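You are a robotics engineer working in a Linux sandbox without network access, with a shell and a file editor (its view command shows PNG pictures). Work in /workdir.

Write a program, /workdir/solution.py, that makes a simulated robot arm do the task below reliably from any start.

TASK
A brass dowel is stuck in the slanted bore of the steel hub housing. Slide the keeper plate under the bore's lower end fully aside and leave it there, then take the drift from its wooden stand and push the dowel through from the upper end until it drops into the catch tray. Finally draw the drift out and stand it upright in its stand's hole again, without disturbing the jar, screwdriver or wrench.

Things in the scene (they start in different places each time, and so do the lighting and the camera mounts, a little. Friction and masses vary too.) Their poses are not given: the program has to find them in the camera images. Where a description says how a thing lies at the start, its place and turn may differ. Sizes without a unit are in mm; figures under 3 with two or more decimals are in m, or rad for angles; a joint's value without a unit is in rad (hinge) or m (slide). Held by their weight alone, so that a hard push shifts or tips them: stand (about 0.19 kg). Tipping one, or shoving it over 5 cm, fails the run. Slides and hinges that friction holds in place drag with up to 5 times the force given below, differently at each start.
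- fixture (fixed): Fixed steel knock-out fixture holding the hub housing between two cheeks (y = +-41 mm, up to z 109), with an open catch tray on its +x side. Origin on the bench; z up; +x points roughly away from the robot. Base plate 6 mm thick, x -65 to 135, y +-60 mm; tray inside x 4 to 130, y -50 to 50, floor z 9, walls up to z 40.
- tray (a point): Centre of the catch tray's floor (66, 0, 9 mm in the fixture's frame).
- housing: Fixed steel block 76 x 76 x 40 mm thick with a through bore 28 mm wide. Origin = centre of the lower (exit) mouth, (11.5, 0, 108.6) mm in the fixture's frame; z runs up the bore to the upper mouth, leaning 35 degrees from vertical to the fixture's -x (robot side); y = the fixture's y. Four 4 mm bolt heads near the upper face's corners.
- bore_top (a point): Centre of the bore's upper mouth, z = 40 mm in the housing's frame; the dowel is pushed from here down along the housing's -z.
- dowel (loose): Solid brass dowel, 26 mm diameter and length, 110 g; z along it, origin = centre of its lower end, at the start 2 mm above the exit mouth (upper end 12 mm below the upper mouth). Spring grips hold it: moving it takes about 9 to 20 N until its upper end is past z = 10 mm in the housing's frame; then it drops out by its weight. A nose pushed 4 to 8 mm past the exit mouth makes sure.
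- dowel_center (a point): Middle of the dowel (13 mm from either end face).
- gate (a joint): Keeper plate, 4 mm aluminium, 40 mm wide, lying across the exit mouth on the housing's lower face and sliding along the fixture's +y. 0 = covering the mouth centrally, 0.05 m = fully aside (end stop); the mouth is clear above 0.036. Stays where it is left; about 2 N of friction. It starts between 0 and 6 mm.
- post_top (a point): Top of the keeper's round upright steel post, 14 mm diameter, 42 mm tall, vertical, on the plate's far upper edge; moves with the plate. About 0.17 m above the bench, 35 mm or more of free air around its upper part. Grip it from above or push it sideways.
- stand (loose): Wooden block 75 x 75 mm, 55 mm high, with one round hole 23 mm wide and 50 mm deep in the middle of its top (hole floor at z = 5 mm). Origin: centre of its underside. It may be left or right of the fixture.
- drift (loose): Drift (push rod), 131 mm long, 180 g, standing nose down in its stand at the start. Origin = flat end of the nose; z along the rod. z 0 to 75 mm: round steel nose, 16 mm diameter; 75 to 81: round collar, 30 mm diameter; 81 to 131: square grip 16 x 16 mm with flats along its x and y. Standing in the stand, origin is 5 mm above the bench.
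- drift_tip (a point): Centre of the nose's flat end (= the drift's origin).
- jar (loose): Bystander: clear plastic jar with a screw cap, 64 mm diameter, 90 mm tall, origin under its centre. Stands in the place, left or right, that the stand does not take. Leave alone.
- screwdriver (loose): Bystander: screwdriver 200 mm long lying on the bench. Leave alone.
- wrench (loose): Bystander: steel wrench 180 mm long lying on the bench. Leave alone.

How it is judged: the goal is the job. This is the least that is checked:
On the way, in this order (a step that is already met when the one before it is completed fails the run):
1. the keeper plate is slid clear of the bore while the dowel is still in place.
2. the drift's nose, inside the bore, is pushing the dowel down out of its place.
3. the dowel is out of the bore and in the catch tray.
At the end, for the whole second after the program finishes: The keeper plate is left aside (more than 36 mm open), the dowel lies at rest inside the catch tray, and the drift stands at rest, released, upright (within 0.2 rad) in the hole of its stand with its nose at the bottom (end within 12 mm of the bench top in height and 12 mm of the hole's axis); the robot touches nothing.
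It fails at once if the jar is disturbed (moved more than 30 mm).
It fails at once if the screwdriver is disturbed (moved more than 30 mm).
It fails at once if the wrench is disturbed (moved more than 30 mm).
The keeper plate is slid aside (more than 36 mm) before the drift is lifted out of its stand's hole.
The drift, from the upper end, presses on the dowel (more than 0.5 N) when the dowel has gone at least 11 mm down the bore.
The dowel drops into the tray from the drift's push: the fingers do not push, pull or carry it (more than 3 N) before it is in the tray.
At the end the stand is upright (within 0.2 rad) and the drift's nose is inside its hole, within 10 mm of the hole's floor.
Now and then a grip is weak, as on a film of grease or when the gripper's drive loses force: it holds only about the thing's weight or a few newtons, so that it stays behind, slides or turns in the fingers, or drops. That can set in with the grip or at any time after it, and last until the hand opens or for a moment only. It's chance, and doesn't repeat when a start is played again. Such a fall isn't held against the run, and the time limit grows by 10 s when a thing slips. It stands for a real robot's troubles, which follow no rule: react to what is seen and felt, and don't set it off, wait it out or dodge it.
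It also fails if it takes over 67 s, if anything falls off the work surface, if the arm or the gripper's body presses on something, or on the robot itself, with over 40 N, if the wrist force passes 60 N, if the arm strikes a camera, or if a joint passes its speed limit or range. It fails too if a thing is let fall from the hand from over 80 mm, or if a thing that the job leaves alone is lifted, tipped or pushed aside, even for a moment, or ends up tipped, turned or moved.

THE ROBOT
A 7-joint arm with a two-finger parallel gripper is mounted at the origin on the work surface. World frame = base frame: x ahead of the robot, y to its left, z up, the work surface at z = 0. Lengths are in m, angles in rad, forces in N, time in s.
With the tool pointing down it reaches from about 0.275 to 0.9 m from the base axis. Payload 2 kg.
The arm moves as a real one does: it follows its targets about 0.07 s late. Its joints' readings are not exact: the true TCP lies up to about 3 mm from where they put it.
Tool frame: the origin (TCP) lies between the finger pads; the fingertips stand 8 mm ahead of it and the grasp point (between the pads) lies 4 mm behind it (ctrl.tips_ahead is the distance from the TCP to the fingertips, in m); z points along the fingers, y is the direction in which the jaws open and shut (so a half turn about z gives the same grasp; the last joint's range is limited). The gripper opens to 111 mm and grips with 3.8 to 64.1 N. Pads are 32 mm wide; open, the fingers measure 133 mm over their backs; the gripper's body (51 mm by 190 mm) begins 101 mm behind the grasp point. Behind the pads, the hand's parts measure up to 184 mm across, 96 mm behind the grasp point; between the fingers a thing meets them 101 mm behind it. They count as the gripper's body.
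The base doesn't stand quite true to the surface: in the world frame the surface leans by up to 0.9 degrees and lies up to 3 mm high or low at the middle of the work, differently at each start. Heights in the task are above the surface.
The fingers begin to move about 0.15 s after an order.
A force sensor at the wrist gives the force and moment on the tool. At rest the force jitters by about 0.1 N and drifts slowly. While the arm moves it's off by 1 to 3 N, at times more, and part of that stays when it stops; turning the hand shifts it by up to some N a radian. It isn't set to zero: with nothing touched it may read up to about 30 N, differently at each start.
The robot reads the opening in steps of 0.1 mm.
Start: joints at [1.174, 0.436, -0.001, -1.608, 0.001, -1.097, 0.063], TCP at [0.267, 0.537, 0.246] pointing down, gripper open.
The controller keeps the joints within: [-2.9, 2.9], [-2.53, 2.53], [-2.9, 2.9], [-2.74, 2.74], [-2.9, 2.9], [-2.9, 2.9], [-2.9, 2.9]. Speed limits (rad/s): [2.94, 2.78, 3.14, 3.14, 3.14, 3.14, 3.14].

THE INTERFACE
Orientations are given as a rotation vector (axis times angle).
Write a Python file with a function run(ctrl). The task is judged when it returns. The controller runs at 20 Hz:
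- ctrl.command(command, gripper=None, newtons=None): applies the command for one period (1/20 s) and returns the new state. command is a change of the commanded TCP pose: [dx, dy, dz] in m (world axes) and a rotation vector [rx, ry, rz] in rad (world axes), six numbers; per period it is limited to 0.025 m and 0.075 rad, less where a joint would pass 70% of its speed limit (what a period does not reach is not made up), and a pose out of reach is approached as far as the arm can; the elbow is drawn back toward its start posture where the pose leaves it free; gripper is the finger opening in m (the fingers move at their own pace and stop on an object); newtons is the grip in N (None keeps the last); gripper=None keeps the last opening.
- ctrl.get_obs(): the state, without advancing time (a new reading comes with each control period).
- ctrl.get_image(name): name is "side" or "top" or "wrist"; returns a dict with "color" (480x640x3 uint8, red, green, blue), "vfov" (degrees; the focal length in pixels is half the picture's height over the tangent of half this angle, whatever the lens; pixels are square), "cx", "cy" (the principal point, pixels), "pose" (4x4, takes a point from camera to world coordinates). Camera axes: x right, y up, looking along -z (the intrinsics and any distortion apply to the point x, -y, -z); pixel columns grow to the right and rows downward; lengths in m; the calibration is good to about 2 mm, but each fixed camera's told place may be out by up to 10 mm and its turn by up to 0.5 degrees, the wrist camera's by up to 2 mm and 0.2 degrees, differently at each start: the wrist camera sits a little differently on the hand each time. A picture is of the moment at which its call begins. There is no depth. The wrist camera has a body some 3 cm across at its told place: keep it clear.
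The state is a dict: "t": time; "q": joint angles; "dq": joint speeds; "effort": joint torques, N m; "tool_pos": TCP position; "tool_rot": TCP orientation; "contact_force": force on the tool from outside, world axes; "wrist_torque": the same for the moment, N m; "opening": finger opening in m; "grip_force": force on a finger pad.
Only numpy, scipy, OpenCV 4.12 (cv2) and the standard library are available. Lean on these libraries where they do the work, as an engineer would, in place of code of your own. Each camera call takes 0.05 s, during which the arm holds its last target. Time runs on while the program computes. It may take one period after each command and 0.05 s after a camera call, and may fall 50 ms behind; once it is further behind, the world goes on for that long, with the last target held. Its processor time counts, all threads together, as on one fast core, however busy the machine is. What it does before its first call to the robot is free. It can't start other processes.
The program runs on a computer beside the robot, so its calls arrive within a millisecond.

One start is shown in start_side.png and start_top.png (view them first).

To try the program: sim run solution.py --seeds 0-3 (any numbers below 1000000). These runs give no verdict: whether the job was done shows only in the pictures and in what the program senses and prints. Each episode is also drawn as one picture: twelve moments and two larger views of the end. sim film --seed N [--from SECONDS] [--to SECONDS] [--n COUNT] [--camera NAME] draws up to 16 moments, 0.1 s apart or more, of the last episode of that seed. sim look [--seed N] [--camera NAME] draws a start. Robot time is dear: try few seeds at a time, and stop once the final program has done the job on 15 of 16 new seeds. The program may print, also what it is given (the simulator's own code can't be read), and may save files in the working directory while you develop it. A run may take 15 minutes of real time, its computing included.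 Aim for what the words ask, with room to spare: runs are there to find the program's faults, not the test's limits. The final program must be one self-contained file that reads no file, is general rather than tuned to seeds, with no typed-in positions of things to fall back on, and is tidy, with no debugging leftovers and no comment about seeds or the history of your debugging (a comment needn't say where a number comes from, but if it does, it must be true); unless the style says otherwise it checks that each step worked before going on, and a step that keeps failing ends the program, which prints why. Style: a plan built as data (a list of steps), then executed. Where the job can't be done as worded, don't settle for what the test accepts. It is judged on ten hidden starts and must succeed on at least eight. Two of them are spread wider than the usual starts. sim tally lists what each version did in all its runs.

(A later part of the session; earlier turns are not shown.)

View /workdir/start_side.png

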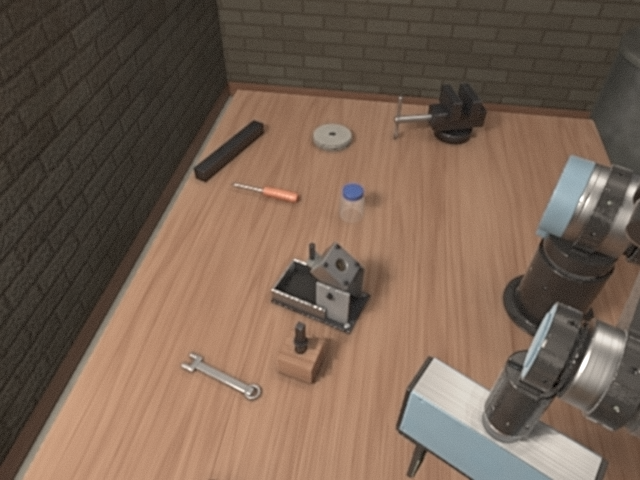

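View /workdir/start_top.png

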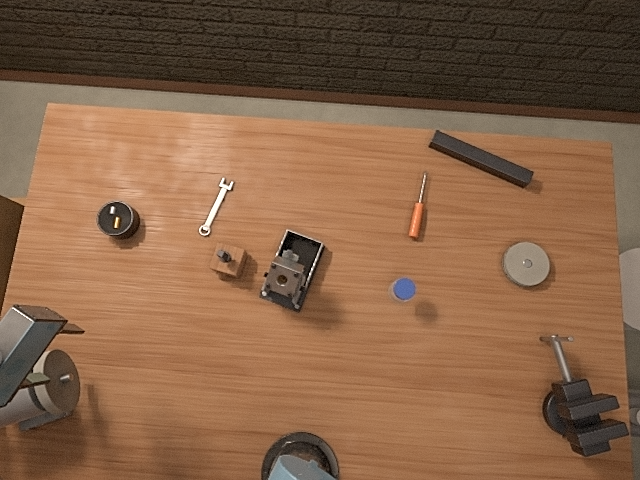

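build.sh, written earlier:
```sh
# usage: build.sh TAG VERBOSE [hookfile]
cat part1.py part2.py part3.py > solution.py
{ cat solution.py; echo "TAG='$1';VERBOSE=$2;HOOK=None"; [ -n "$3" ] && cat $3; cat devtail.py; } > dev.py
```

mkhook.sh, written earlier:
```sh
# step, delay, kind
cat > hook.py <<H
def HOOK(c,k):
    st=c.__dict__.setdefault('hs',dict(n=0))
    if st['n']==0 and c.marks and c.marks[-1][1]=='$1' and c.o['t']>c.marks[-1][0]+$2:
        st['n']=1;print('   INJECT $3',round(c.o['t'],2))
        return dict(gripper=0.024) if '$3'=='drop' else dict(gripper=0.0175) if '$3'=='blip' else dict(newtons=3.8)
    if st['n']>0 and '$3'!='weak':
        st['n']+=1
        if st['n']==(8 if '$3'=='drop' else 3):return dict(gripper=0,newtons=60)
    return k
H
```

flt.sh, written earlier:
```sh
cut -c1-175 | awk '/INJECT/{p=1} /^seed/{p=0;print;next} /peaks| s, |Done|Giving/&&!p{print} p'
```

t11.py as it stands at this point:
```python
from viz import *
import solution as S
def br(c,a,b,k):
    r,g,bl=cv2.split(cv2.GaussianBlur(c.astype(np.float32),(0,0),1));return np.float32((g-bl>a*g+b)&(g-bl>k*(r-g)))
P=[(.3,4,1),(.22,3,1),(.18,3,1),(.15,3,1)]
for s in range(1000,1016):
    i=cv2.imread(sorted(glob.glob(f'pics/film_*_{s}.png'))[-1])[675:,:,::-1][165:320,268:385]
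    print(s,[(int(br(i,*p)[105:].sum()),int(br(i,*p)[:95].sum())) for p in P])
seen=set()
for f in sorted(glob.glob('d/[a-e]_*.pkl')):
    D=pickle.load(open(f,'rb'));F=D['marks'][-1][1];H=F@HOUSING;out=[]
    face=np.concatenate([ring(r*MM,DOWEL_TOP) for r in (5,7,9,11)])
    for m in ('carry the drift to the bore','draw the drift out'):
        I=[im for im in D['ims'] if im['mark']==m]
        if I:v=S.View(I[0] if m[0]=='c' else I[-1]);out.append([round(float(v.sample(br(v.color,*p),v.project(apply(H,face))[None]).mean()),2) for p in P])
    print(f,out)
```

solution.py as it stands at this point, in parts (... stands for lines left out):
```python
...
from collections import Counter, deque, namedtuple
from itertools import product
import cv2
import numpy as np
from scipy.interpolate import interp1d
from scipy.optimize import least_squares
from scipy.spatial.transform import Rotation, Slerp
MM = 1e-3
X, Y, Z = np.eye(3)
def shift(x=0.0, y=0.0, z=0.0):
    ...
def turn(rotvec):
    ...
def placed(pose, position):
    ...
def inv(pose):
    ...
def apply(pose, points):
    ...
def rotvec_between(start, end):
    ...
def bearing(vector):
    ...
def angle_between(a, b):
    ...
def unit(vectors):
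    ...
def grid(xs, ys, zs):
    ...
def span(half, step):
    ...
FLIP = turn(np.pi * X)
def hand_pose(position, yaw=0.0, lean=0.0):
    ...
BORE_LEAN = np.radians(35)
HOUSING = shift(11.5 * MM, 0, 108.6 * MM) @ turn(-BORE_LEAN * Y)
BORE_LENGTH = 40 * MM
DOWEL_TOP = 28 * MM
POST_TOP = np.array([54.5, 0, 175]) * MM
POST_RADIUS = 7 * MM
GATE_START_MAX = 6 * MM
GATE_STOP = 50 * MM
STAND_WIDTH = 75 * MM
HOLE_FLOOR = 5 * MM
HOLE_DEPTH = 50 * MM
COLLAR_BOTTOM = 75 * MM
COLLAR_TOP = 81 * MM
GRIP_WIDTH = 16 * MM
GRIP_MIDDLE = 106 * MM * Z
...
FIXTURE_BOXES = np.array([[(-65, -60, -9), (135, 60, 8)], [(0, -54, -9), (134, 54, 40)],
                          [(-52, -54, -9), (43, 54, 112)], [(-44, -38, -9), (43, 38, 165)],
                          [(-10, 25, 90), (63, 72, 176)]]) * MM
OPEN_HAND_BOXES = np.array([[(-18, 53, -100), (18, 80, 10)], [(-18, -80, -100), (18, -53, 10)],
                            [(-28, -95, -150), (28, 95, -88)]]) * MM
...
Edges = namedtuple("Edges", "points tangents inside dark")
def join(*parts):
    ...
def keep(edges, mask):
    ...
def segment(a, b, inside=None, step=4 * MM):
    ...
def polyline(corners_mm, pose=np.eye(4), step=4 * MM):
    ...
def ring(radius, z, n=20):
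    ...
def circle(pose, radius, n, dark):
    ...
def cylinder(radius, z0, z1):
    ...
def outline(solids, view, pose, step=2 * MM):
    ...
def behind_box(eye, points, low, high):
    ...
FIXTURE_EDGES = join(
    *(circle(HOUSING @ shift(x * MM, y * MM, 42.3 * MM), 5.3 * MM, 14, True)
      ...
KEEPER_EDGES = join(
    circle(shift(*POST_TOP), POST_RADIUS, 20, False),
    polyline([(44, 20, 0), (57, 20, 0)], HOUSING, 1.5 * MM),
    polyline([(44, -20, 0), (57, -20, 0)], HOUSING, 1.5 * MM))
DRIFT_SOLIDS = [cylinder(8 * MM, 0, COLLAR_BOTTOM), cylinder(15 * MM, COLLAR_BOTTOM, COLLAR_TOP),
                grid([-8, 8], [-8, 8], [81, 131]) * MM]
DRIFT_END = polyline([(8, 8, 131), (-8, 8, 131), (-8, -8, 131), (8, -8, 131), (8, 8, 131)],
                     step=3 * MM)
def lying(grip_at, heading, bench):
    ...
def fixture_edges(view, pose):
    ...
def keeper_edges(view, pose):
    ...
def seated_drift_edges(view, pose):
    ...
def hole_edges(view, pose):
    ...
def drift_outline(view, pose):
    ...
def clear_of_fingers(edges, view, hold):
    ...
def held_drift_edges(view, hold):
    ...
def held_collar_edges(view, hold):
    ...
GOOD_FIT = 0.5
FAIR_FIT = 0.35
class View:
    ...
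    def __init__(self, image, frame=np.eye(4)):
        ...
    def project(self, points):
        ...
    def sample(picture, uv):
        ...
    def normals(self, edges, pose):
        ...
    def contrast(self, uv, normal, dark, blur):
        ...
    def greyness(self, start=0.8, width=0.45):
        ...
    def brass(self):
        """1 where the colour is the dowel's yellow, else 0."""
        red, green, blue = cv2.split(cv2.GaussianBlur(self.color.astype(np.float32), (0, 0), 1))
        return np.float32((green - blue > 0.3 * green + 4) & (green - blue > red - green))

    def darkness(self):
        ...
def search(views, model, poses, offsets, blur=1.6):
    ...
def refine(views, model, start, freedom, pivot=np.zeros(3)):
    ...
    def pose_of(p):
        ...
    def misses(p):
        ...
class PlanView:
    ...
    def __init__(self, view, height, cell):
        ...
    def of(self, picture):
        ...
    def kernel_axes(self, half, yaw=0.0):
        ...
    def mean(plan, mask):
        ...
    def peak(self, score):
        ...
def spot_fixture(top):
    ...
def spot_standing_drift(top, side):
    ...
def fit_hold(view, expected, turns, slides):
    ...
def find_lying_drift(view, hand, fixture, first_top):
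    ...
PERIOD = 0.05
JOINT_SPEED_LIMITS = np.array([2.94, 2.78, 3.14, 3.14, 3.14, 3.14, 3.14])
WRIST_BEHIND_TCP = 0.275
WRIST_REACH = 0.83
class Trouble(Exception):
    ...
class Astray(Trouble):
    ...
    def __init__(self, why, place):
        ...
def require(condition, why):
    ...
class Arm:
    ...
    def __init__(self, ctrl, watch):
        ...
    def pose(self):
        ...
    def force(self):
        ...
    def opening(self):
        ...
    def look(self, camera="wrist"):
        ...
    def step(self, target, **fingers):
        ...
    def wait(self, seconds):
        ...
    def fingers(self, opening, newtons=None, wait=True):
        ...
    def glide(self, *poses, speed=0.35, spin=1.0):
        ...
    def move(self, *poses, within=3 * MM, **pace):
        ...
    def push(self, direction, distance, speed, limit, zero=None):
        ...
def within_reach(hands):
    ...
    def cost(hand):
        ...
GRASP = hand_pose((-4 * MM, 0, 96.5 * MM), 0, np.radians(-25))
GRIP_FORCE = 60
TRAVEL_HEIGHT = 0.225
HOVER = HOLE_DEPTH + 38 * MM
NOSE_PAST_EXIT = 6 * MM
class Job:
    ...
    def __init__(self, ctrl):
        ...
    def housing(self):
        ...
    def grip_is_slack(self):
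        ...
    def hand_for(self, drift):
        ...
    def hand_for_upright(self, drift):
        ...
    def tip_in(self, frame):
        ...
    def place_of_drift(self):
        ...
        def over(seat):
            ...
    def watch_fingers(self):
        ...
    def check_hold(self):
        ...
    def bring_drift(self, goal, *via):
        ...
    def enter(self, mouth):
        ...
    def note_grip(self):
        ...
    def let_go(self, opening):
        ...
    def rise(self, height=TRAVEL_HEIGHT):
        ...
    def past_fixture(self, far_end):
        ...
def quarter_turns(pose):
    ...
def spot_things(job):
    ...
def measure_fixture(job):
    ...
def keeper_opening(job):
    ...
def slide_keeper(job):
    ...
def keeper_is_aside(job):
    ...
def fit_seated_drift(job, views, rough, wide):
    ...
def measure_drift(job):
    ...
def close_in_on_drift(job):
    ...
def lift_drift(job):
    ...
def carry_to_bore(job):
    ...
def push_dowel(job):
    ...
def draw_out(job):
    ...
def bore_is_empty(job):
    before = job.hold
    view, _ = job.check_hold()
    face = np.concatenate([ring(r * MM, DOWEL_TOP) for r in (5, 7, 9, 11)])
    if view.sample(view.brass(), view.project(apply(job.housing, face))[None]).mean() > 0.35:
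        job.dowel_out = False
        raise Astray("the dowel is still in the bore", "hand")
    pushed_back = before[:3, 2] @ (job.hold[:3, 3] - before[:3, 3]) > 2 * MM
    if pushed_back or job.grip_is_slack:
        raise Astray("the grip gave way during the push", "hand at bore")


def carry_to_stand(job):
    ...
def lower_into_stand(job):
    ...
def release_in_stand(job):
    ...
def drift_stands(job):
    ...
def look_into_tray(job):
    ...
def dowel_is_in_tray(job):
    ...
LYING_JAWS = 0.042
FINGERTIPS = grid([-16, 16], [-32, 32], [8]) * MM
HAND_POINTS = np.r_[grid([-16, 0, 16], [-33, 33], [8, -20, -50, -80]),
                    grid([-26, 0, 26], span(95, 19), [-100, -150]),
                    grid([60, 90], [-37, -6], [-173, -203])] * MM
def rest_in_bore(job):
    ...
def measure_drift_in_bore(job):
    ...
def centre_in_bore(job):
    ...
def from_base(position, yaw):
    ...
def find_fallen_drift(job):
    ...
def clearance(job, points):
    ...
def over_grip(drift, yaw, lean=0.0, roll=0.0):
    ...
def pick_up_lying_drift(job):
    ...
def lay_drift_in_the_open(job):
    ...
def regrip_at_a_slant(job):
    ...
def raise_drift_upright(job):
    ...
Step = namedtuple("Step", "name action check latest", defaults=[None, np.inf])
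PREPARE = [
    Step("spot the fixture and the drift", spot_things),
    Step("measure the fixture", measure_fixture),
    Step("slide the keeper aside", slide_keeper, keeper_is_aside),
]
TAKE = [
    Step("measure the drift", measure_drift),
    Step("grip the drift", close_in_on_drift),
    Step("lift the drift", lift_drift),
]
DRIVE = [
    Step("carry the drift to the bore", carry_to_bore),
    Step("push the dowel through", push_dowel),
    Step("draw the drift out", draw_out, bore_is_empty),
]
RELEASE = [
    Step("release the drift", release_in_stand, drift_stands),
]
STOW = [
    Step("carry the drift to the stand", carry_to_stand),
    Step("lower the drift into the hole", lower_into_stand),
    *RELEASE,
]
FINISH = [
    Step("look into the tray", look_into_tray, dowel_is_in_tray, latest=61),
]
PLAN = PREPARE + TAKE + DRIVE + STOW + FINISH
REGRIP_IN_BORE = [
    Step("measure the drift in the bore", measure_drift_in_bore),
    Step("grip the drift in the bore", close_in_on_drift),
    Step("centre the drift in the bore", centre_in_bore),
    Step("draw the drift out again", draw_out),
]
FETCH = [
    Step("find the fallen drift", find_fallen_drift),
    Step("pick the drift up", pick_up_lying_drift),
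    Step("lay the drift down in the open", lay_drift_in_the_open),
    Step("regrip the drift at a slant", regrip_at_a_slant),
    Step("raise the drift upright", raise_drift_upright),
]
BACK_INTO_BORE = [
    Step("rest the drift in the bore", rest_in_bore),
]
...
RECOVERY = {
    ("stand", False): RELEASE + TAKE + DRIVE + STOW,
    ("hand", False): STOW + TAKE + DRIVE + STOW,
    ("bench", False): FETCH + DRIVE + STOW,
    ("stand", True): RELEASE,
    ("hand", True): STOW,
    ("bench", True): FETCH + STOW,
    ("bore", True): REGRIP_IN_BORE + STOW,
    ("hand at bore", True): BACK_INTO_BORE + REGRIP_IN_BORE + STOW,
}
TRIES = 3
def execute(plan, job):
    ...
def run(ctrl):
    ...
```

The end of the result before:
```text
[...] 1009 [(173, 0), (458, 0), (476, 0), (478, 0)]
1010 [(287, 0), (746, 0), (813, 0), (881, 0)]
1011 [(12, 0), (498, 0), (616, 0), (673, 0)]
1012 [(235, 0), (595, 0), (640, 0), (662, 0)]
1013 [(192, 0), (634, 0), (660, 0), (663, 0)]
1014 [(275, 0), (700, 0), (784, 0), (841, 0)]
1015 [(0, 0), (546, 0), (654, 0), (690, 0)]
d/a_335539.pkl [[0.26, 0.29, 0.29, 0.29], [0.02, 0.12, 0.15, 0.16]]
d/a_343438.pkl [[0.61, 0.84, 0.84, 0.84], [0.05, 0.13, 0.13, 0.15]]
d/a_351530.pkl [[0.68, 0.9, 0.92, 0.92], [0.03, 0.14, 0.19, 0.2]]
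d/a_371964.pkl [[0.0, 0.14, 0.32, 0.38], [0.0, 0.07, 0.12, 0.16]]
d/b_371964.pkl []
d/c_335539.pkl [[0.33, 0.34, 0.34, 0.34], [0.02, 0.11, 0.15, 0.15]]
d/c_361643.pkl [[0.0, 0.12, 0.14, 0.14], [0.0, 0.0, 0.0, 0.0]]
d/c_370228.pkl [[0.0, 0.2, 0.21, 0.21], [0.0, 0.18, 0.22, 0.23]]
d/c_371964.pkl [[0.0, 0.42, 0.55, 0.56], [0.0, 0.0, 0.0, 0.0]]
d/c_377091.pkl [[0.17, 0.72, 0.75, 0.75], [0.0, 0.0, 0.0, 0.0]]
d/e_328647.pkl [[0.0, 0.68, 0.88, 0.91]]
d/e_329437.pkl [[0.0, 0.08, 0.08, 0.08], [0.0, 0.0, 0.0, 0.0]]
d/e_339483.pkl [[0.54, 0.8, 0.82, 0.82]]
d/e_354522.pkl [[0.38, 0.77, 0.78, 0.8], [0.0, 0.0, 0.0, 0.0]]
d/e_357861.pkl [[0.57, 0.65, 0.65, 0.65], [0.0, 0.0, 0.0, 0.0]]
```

```bash
cd /workdir; sed -i 's/0.3 \* green + 4/0.22 * green + 3/' part1.py; sed -i 's/\[None\]).mean() > 0.35/[None]).mean() > 0.4/' part3.py; sh build.sh f 0
python3 - <<'E'
import ast,re
s=open('solution.py').read();T=ast.parse(s)
N=[n.name for n in ast.walk(T) if isinstance(n,(ast.FunctionDef,ast.ClassDef))]+[t.id for n in T.body if isinstance(n,ast.Assign) for t in n.targets if isinstance(t,ast.Name)]
print('unused:',[n for n in N if len(re.findall(r'\b'+n+r'\b',s))<2], len(s.splitlines()))
E
sed -n '1,/^# -* the arm/p' solution.py | sed -n '1,20p;72,235p'
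```

```text
unused: ['run'] 1186
"""Knock a brass dowel out of a slanted bore with a drift, then put the drift back.

The job is the list PLAN at the end of this file; execute() works through it.
Units are m, rad, N and s; a pose is a 4x4 matrix.
"""
from collections import Counter, deque, namedtuple
from itertools import product

import cv2
import numpy as np
from scipy.interpolate import interp1d
from scipy.optimize import least_squares
from scipy.spatial.transform import Rotation, Slerp

MM = 1e-3
X, Y, Z = np.eye(3)


# ---------------------------------------------------------------- geometry



def hand_pose(position, yaw=0.0, lean=0.0):
    """Fingers down with the camera side facing yaw, then swung toward it by lean."""
    return shift(*position) @ turn(yaw * Z) @ turn(-lean * Y) @ FLIP


# ---------------------------------------------------------------- the things

BORE_LEAN = np.radians(35)
HOUSING = shift(11.5 * MM, 0, 108.6 * MM) @ turn(-BORE_LEAN * Y)
BORE_LENGTH = 40 * MM
DOWEL_TOP = 28 * MM
POST_TOP = np.array([54.5, 0, 175]) * MM
POST_RADIUS = 7 * MM
GATE_START_MAX = 6 * MM
GATE_STOP = 50 * MM
STAND_WIDTH = 75 * MM
HOLE_FLOOR = 5 * MM
HOLE_DEPTH = 50 * MM
COLLAR_BOTTOM = 75 * MM
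COLLAR_TOP = 81 * MM
GRIP_WIDTH = 16 * MM
GRIP_MIDDLE = 106 * MM * Z

# Boxes (low corner, high corner) that enclose the fixture with its keeper aside,
# and the fully open hand.
FIXTURE_BOXES = np.array([[(-65, -60, -9), (135, 60, 8)], [(0, -54, -9), (134, 54, 40)],
                          [(-52, -54, -9), (43, 54, 112)], [(-44, -38, -9), (43, 38, 165)],
                          [(-10, 25, 90), (63, 72, 176)]]) * MM
OPEN_HAND_BOXES = np.array([[(-18, 53, -100), (18, 80, 10)], [(-18, -80, -100), (18, -53, 10)],
                            [(-28, -95, -150), (28, 95, -88)]]) * MM

# Edge samples in a thing's own frame. Where `dark` is set, the darker side of
# the edge is known: it is the inside of the curve.
Edges = namedtuple("Edges", "points tangents inside dark")


def join(*parts):
    return Edges(*map(np.concatenate, zip(*parts)))


def keep(edges, mask):
    return Edges(*(field[mask] for field in edges))


def segment(a, b, inside=None, step=4 * MM):
    a, b = np.asarray(a, float), np.asarray(b, float)
    n = max(1, round(np.linalg.norm(b - a) / step))
    points = a + (np.arange(n)[:, None] + 0.5) / n * (b - a)
    return Edges(points, np.tile(unit(b - a), (n, 1)),
                 np.tile(a if inside is None else inside, (n, 1)), np.full(n, inside is not None))


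def polyline(corners_mm, pose=np.eye(4), step=4 * MM):
    corners = apply(pose, np.array(corners_mm) * MM)
    return join(*(segment(a, b, step=step) for a, b in zip(corners, corners[1:])))


def ring(radius, z, n=20):
    a = np.arange(n) * 2 * np.pi / n
    return np.c_[radius * np.cos(a), radius * np.sin(a), np.full(n, z)]


def circle(pose, radius, n, dark):
    rim = ring(radius, 0, n)
    return Edges(apply(pose, rim), unit(np.cross(Z, rim)) @ pose[:3, :3].T,
                 np.tile(pose[:3, 3], (n, 1)), np.full(n, dark))


def cylinder(radius, z0, z1):
    return np.r_[ring(radius, z0), ring(radius, z1)]


def outline(solids, view, pose, step=2 * MM):
    """Outer contour of a dark thing made of convex solids, as the view sees it."""
    pixels = [view.project(apply(pose, solid)).astype(np.float32) for solid in solids]
    hulls = [cv2.convexHull(p, returnPoints=False)[:, 0] for p in pixels]
    parts = []
    for i, (solid, hull) in enumerate(zip(solids, hulls)):
        edges = join(*(segment(solid[a], solid[b], solid.mean(0), step)
                       for a, b in zip(hull, np.roll(hull, 1))))
        others = [pixels[j][hulls[j]] for j in range(len(solids)) if j != i]
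        free = [all(cv2.pointPolygonTest(other, tuple(uv), True) < -1 for other in others)
                for uv in view.project(apply(pose, edges.points))]
        parts.append(keep(edges, np.array(free)))
    return join(*parts)


def behind_box(eye, points, low, high):
    """Which points the axis-aligned box hides from the eye."""
    rays = points - eye + 1e-12
    t = np.sort([(low - eye) / rays, (high - eye) / rays], axis=0)
    enter, leave = t[0].max(1), t[1].min(1)
    return (enter < leave) & (enter < 0.99)


FIXTURE_EDGES = join(
    *(circle(HOUSING @ shift(x * MM, y * MM, 42.3 * MM), 5.3 * MM, 14, True)
      for x, y in product((-29, 29), repeat=2)),
    polyline([(38, 38, 40), (-38, 38, 40), (-38, -38, 40), (38, -38, 40)], HOUSING),
    polyline([(50, 50, 40), (130, 50, 40), (130, -50, 40), (50, -50, 40)], step=6 * MM),
    polyline([(-35, 60, 6), (-65, 60, 6), (-65, -60, 6), (-35, -60, 6)], step=6 * MM))

KEEPER_EDGES = join(
    circle(shift(*POST_TOP), POST_RADIUS, 20, False),
    polyline([(44, 20, 0), (57, 20, 0)], HOUSING, 1.5 * MM),
    polyline([(44, -20, 0), (57, -20, 0)], HOUSING, 1.5 * MM))

DRIFT_SOLIDS = [cylinder(8 * MM, 0, COLLAR_BOTTOM), cylinder(15 * MM, COLLAR_BOTTOM, COLLAR_TOP),
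                grid([-8, 8], [-8, 8], [81, 131]) * MM]
DRIFT_END = polyline([(8, 8, 131), (-8, 8, 131), (-8, -8, 131), (8, -8, 131), (8, 8, 131)],
                     step=3 * MM)


def lying(grip_at, heading, bench):
    """Pose of the drift resting on its collar and the end of its nose, which faces heading."""
    slope = np.arctan2(7, 75)
    height = bench + 8 * MM + GRIP_MIDDLE[2] * np.sin(slope)
    return (shift(*grip_at[:2], height) @ turn(heading * Z) @ turn((slope - np.pi / 2) * Y)
            @ shift(*-GRIP_MIDDLE))


def fixture_edges(view, pose):
    to_housing = inv(HOUSING)
    eye = apply(to_housing @ inv(pose), view.eye)
    hidden = behind_box(eye, apply(to_housing, FIXTURE_EDGES.points),
                        np.array([-38, -38, 0]) * MM, np.array([38, 38, 40]) * MM)
    return keep(FIXTURE_EDGES, ~hidden)


def keeper_edges(view, pose):
    return KEEPER_EDGES


def seated_drift_edges(view, pose):
    """The part of the drift that sticks out of the stand or the bore."""
    return join(outline(DRIFT_SOLIDS[1:], view, pose), DRIFT_END)


def hole_edges(view, pose):
    return circle(shift(z=HOLE_DEPTH), 11.5 * MM, 32, True)


def drift_outline(view, pose):
    return outline(DRIFT_SOLIDS, view, pose)


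def clear_of_fingers(edges, view, hold):
    """The samples that the fingers leave in sight; view and hold are in the tool frame."""
    hidden = behind_box(view.eye, apply(hold, edges.points),
                        np.array([-16, -24, -100]) * MM, np.array([17, 24, 9]) * MM)
    return keep(edges, ~hidden)


def held_drift_edges(view, hold):
    """The nose is shiny, so it can be brighter or darker than what is behind it."""
    whole = outline(DRIFT_SOLIDS, view, hold, 3 * MM)
    nose = keep(whole, whole.inside[:, 2] < COLLAR_BOTTOM)
    edges = join(nose._replace(dark=~nose.dark), outline(DRIFT_SOLIDS[1:], view, hold))
    return clear_of_fingers(edges, view, hold)


def held_collar_edges(view, hold):
```

```bash
cd /workdir; for r in 2000-2007 2008-2015; do sim run solution.py --seeds $r | grep -v -E 'drawn|printed' | sed 's/(forces.*limit)//'; done; python3 - <<'E'
import cv2,glob,numpy as np
for n,r in (('a',range(2000,2008)),('b',range(2008,2016))):
    O=[]
    for s in r:
        i=cv2.imread(sorted(glob.glob(f'pics/film_*_{s}.png'))[-1])[675:];o=np.hstack([i[60:400,170:480],cv2.resize(i[150:320,720:1050],None,fx=2,fy=2,interpolation=cv2.INTER_CUBIC)]);cv2.putText(o,str(s),(5,25),0,.8,(0,255,255),2);O.append(o)
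    cv2.imwrite(f'd/{n}.png',np.vstack([np.hstack(O[i:i+2]) for i in range(0,8,2)]))
E
```

View /workdir/d/a.png

View /workdir/d/b.png

```text
seed 2000: ran (38.17 s, 1.22 s of it while the program computed)
  peaks : {'wrist_N': 14.07, 'joint_speed': 0.47}
    35.5 s, look into the tray: cannot see the dowel in the tray
    36.2 s, look into the tray: cannot see the dowel in the tray
    36.8 s, look into the tray: cannot see the dowel in the tray
    Giving up: 'look into the tray' failed 3 times.
seed 2001: ran (35.88 s, 1.13 s of it while the program computed)
  peaks : {'wrist_N': 11.41, 'joint_speed': 0.43}
    Done.
seed 2002: ran (35.07 s, 1.17 s of it while the program computed)
  peaks : {'wrist_N': 11.42, 'joint_speed': 0.48}
    Done.
seed 2003: ran (36.01 s, 1.21 s of it while the program computed)
  peaks : {'wrist_N': 19.99, 'joint_speed': 0.48}
    Done.
seed 2004: ran (34.79 s, 1.14 s of it while the program computed)
  peaks : {'wrist_N': 20.22, 'joint_speed': 0.44}
    Done.
seed 2005: ran (37.07 s, 1.27 s of it while the program computed)
  peaks : {'wrist_N': 16.13, 'joint_speed': 0.48}
    Done.
seed 2006: ran (37.88 s, 1.23 s of it while the program computed)
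  peaks : {'wrist_N': 19.22, 'joint_speed': 0.44}
    Done.
seed 2007: ran (34.81 s, 1.21 s of it while the program computed)
  peaks : {'wrist_N': 12.66, 'joint_speed': 0.42}
    Done.
8 run
seed 2008: ran (46.69 s, 1.49 s of it while the program computed)
  peaks : {'wrist_N': 16.63, 'joint_speed': 0.45}
    16.9 s, lift the drift: the drift slid out of the fingers
    Done.
seed 2009: ran (35.48 s, 1.12 s of it while the program computed)
  peaks : {'wrist_N': 18.0, 'joint_speed': 0.43}
    Done.
seed 2010: ran (37.25 s, 1.2 s of it while the program computed)
  peaks : {'wrist_N': 15.85, 'joint_speed': 0.5}
    Done.
seed 2011: ran (38.11 s, 1.21 s of it while the program computed)
  peaks : {'wrist_N': 15.52, 'joint_speed': 0.46}
    Done.
seed 2012: ran (38.03 s, 1.28 s of it while the program computed)
  peaks : {'wrist_N': 11.61, 'joint_speed': 0.45}
    Done.
seed 2013: ran (36.6 s, 1.0 s of it while the program computed)
  peaks : {'wrist_N': 18.15, 'joint_speed': 0.42}
    Done.
seed 2014: ran (34.91 s, 1.26 s of it while the program computed)
  peaks : {'wrist_N': 10.92, 'joint_speed': 0.46}
    Done.
seed 2015: ran (36.96 s, 1.26 s of it while the program computed)
  peaks : {'wrist_N': 15.75, 'joint_speed': 0.46}
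    Done.
8 run
```

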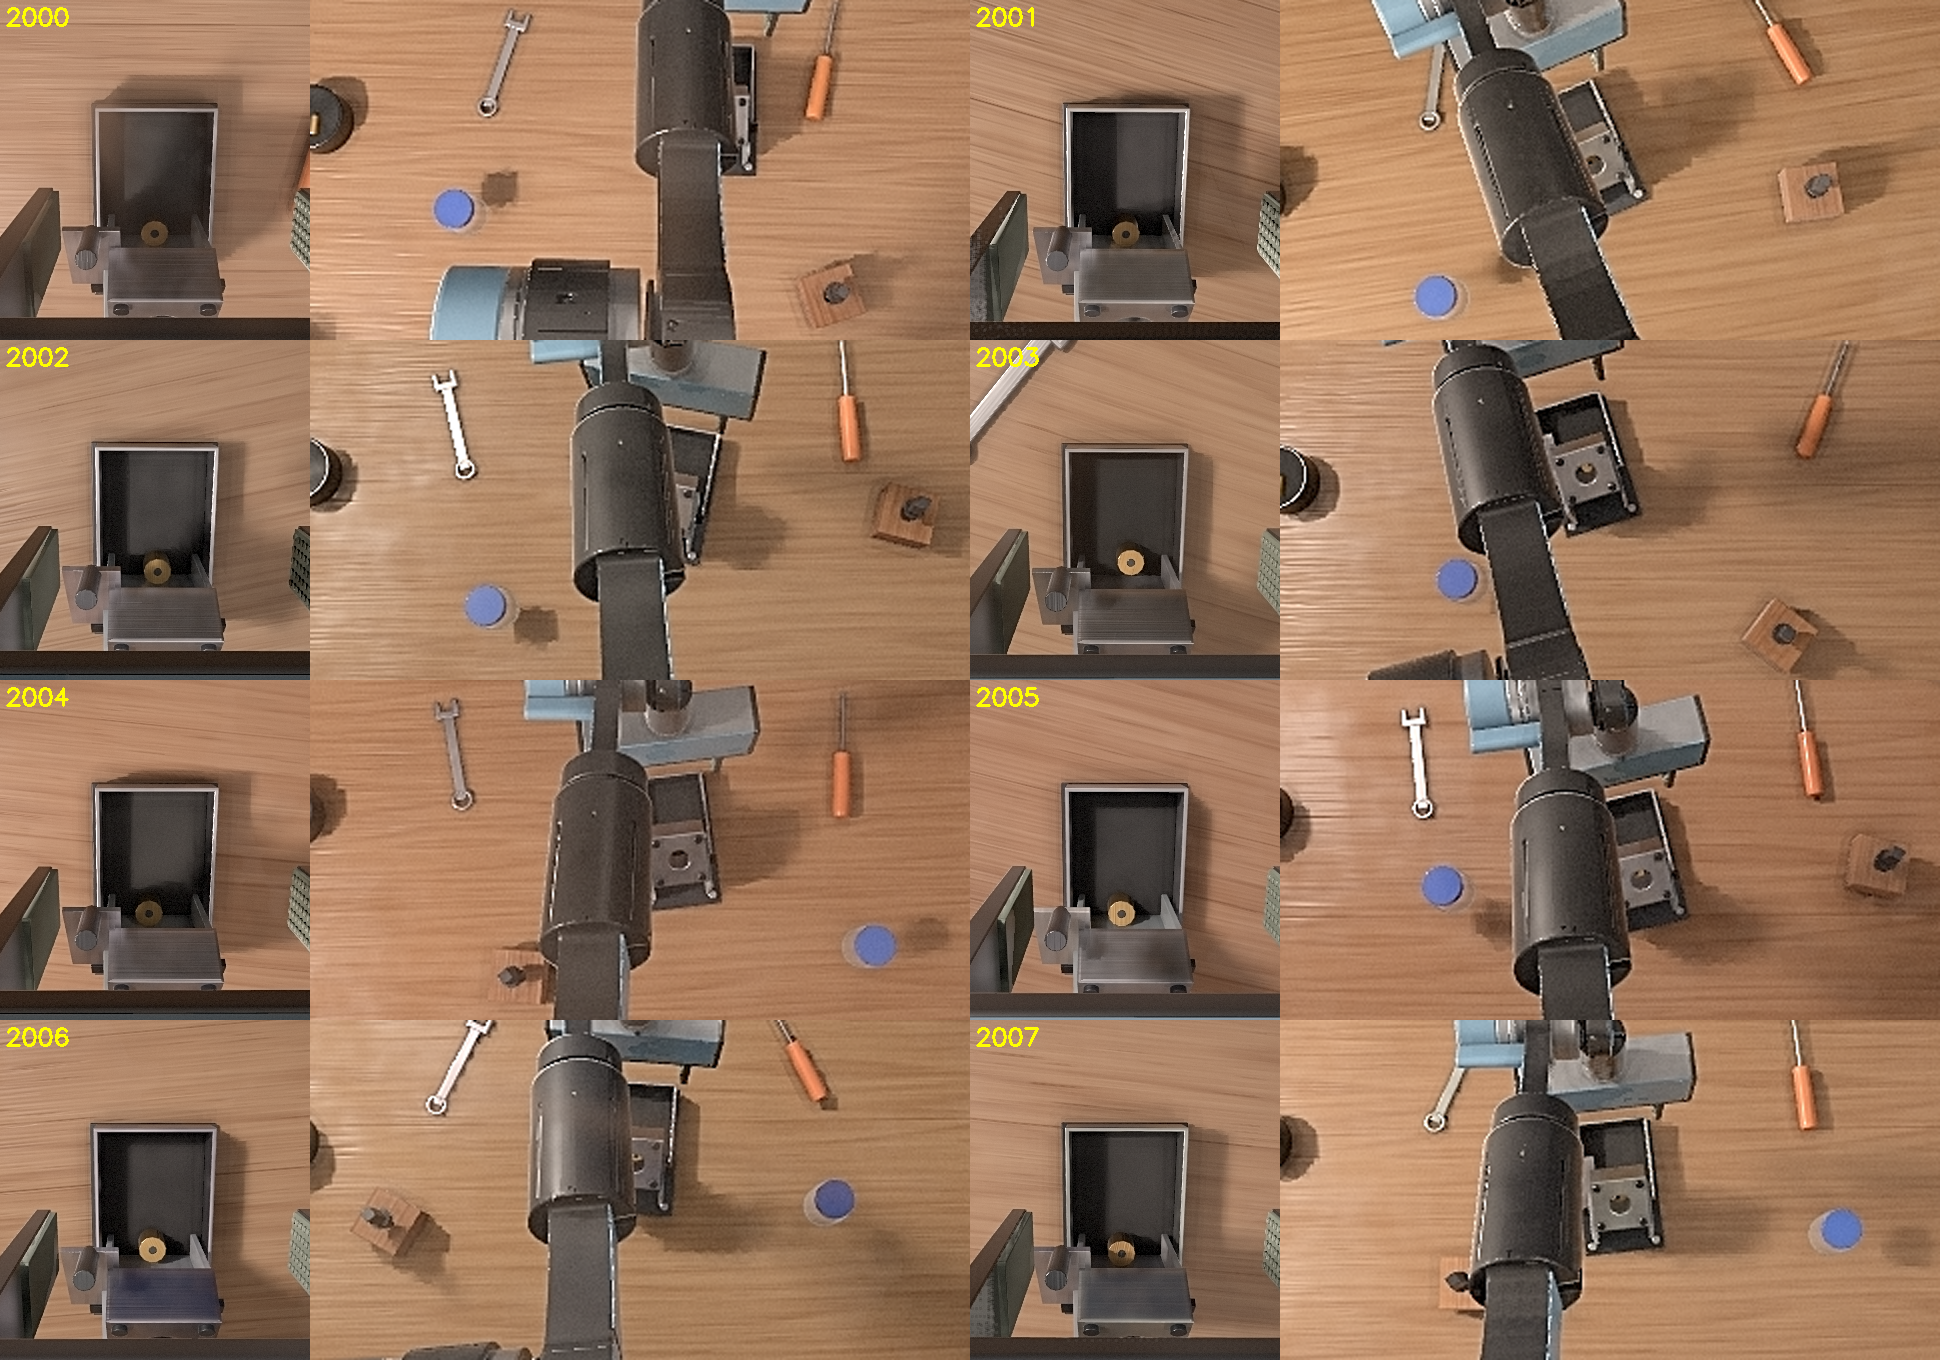

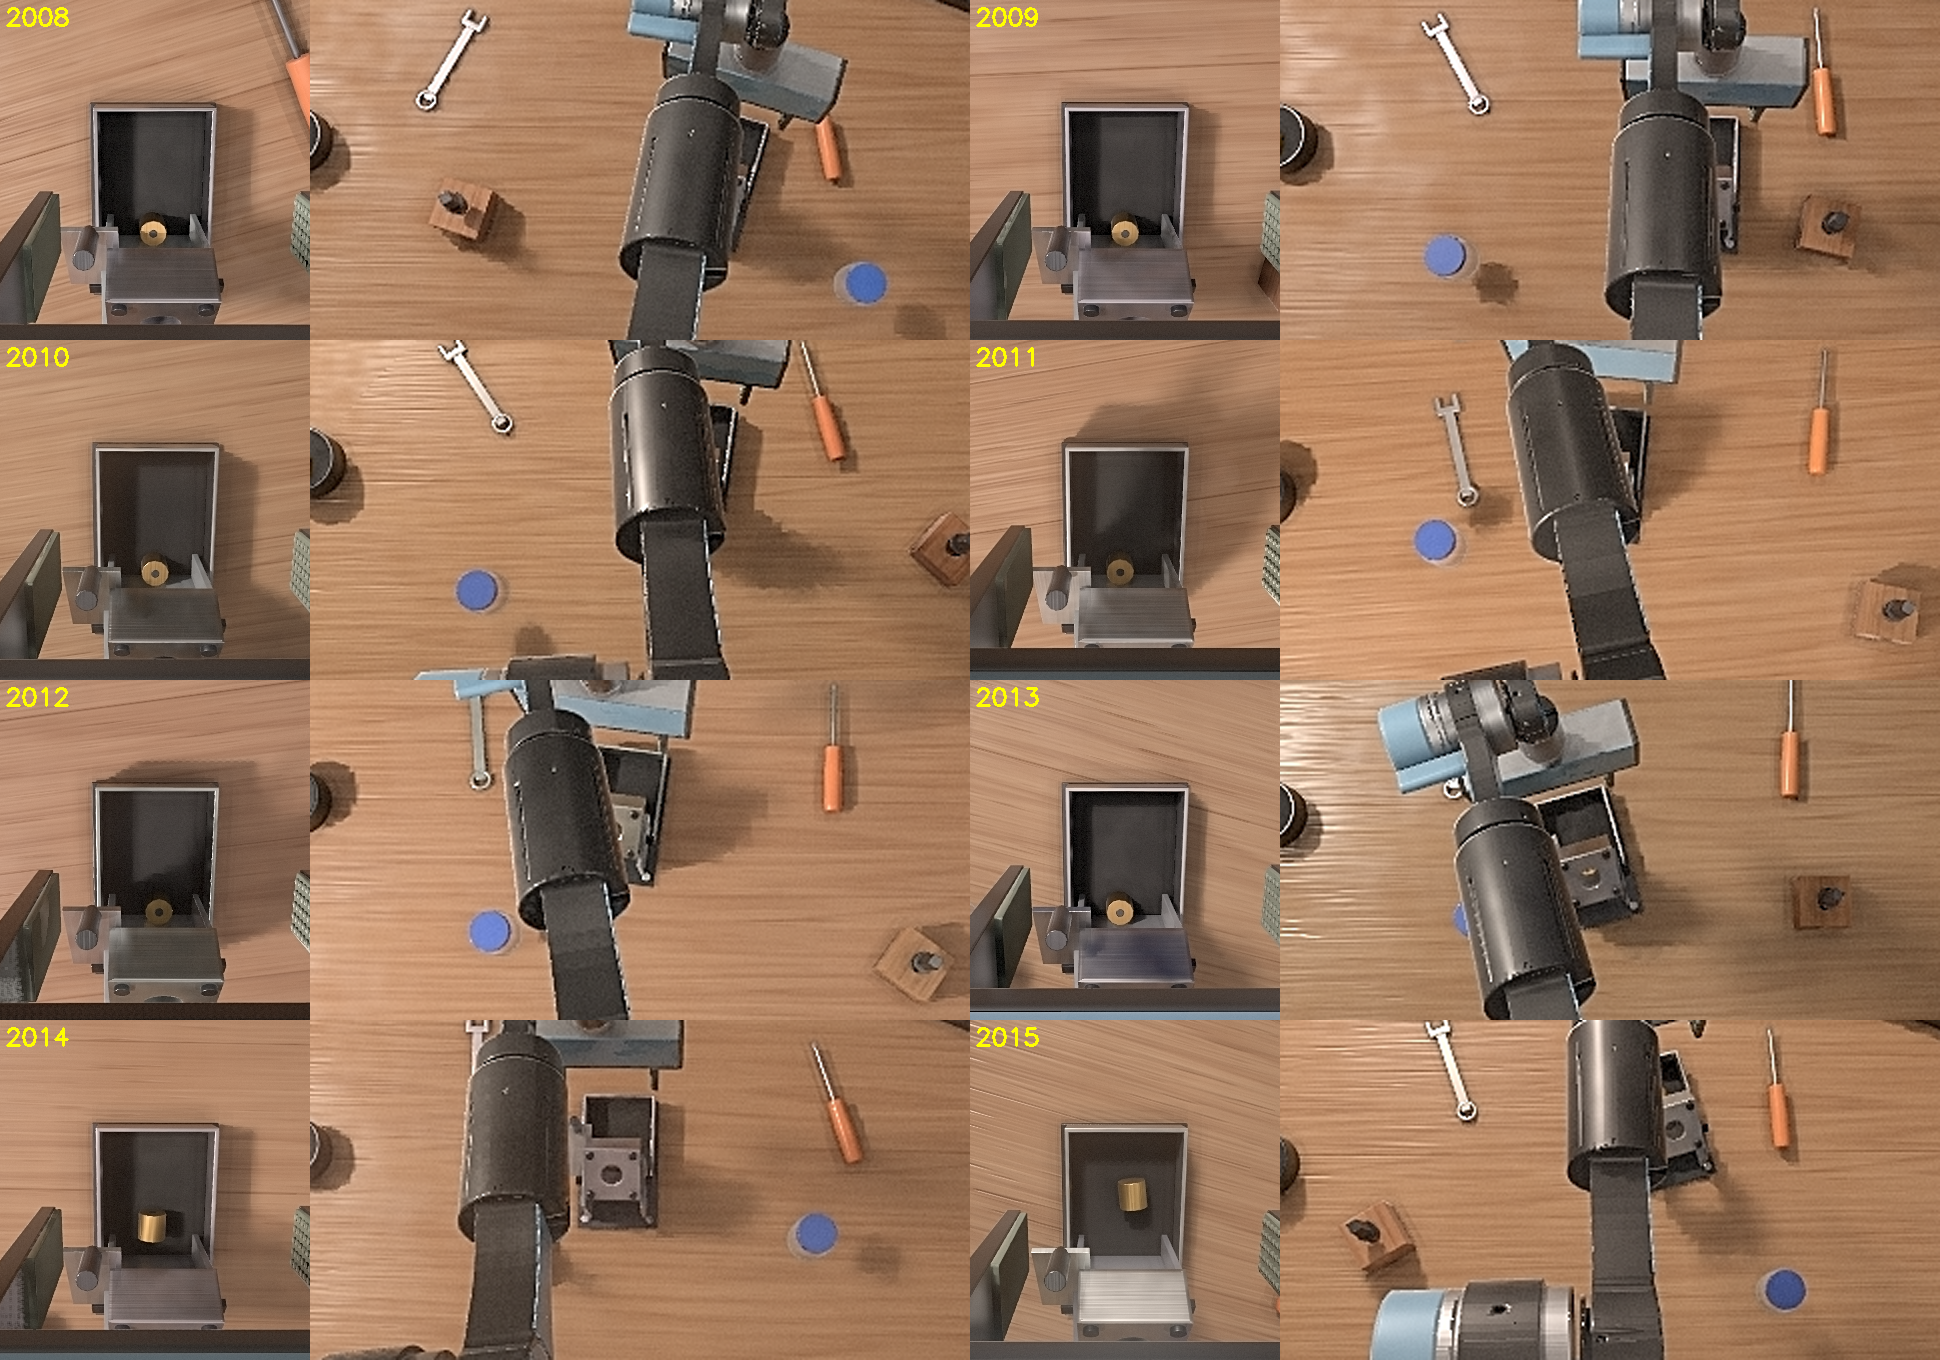

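```bash
cd /workdir; md5sum solution.py; sh mkhook.sh 'carry the drift to the bore' 0.8 drop; sh build.sh g 0 hook.py; md5sum solution.py; sim run dev.py --seeds 21 | sh flt.sh; sim tally | tail -25
```

```text
6f929866c92555313aa4e9a9339b1c61  solution.py
6f929866c92555313aa4e9a9339b1c61  solution.py
seed 21: ran (65.39 s, 2.29 s of it while the program computed)
  peaks (forces smoothed over 0.04 s; joint_speed as a share of its limit): {'wrist_N': 13.35, 'joint_speed': 0.59}
       INJECT drop 17.89
    18.5 s, carry the drift to the bore: the drift slid out of the fingers
      21.4 find the fallen drift F5 drift_o=0.49 drift_o=0.55 
      29.0 pick the drift up F17 held_drift=0.54 hold [89.24  0.17 46.61] -59.6 g60 
      33.5 lay the drift down in the open F11  hold [89.24  0.17 46.61] -59.6 g60 
      35.8 regrip the drift at a slant F3 held_drift=0.86 hold [19.39 -1.59 -8.15] -14.7 g60 
      38.5 raise the drift upright F6  hold [19.39 -1.59 -8.15] -14.7 g60 
      40.9 carry the drift to the bore F4 held_drift=0.84 held_drift=0.84 fixture=0.55 hold [19.39 -1.59 -8.15] -14.7 g60 
      46.4 draw the drift out F2 held_drift=0.83 hold [ 10.02  -1.19 -10.81] -9.4 g60 
      48.4 carry the drift to the stand F4 held_drift=0.85 hole=0.62 hold [ 10.02  -1.19 -10.81] -9.4 g60 
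      57.8 lower the drift into the hole F11 held_drift=0.81 held_drift=0.85 held_drift=0.94 held_drift=0.94 hold [ 16.41  -1.   -11.88] -14.5 g60 tip [ 3.92 -0.05 62.38] 
    57.8 s, lower the drift into the hole: the nose keeps landing beside the hole
      58.5 carry the drift to the stand F3 held_drift=0.98 hole=0.69 hold [ 16.41  -1.   -11.88] -14.5 g60 
      62.5 lower the drift into the hole F6  hold [ 16.41  -1.   -11.88] -14.5 g60 tip [ 0.04 -0.03  1.  ] 
      63.9 release the drift F5 seated_drift=0.89 
    No time left to look into the tray.
    Done.
    d/g_385399.pkl
seed 21 drawn, picture: /workdir/pics/film_67_21.png
versions 1-6: 17 runs
version 7, dev.py: 2 runs, on seeds 9,13; peak wrist force 15 N, highest fall 59 mm, largest shift of a thing to be left alone 0 mm
version 8, dev.py: 2 runs, on seeds 12,14; peak wrist force 20 N, highest fall 141 mm, largest shift of a thing to be left alone 0 mm
version 9, dev.py: 2 runs, on seeds 12,14; peak wrist force 45 N, highest fall 126 mm, largest shift of a thing to be left alone 0 mm
version 10, dev.py: 3 runs, on seeds 12,14-15; peak wrist force 28 N, highest fall 140 mm, largest shift of a thing to be left alone 0 mm
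version 11, dev.py: 2 runs, on seeds 12,14; peak wrist force 23 N, highest fall 139 mm, largest shift of a thing to be left alone 0 mm
version 12, dev.py: 2 runs, on seeds 16-17; peak wrist force 52 N, highest fall 47 mm, largest shift of a thing to be left alone 0 mm
version 13, dev.py: 1 runs, on seeds 16; peak wrist force 14 N, highest fall 63 mm, largest shift of a thing to be left alone 0 mm
version 14, dev.py: 1 runs, on seeds 18; peak wrist force 15 N, highest fall 47 mm, largest shift of a thing to be left alone 0 mm
version 15, dev.py: 2 runs, on seeds 19-20; peak wrist force 26 N, highest fall 150 mm, largest shift of a thing to be left alone 0 mm
version 16, solution.py: 16 runs, on seeds 1000-1015; peak wrist force 18 N, highest fall 61 mm, largest shift of a thing to be left alone 0 mm
version 17, solution.py as it stands: 16 runs, on seeds 2000-2015; peak wrist force 20 N, highest fall 61 mm, largest shift of a thing to be left alone 0 mm
version 18, dev.py: 1 runs, on seeds 21; peak wrist force 13 N, highest fall 112 mm, largest shift of a thing to be left alone 0 mm
```

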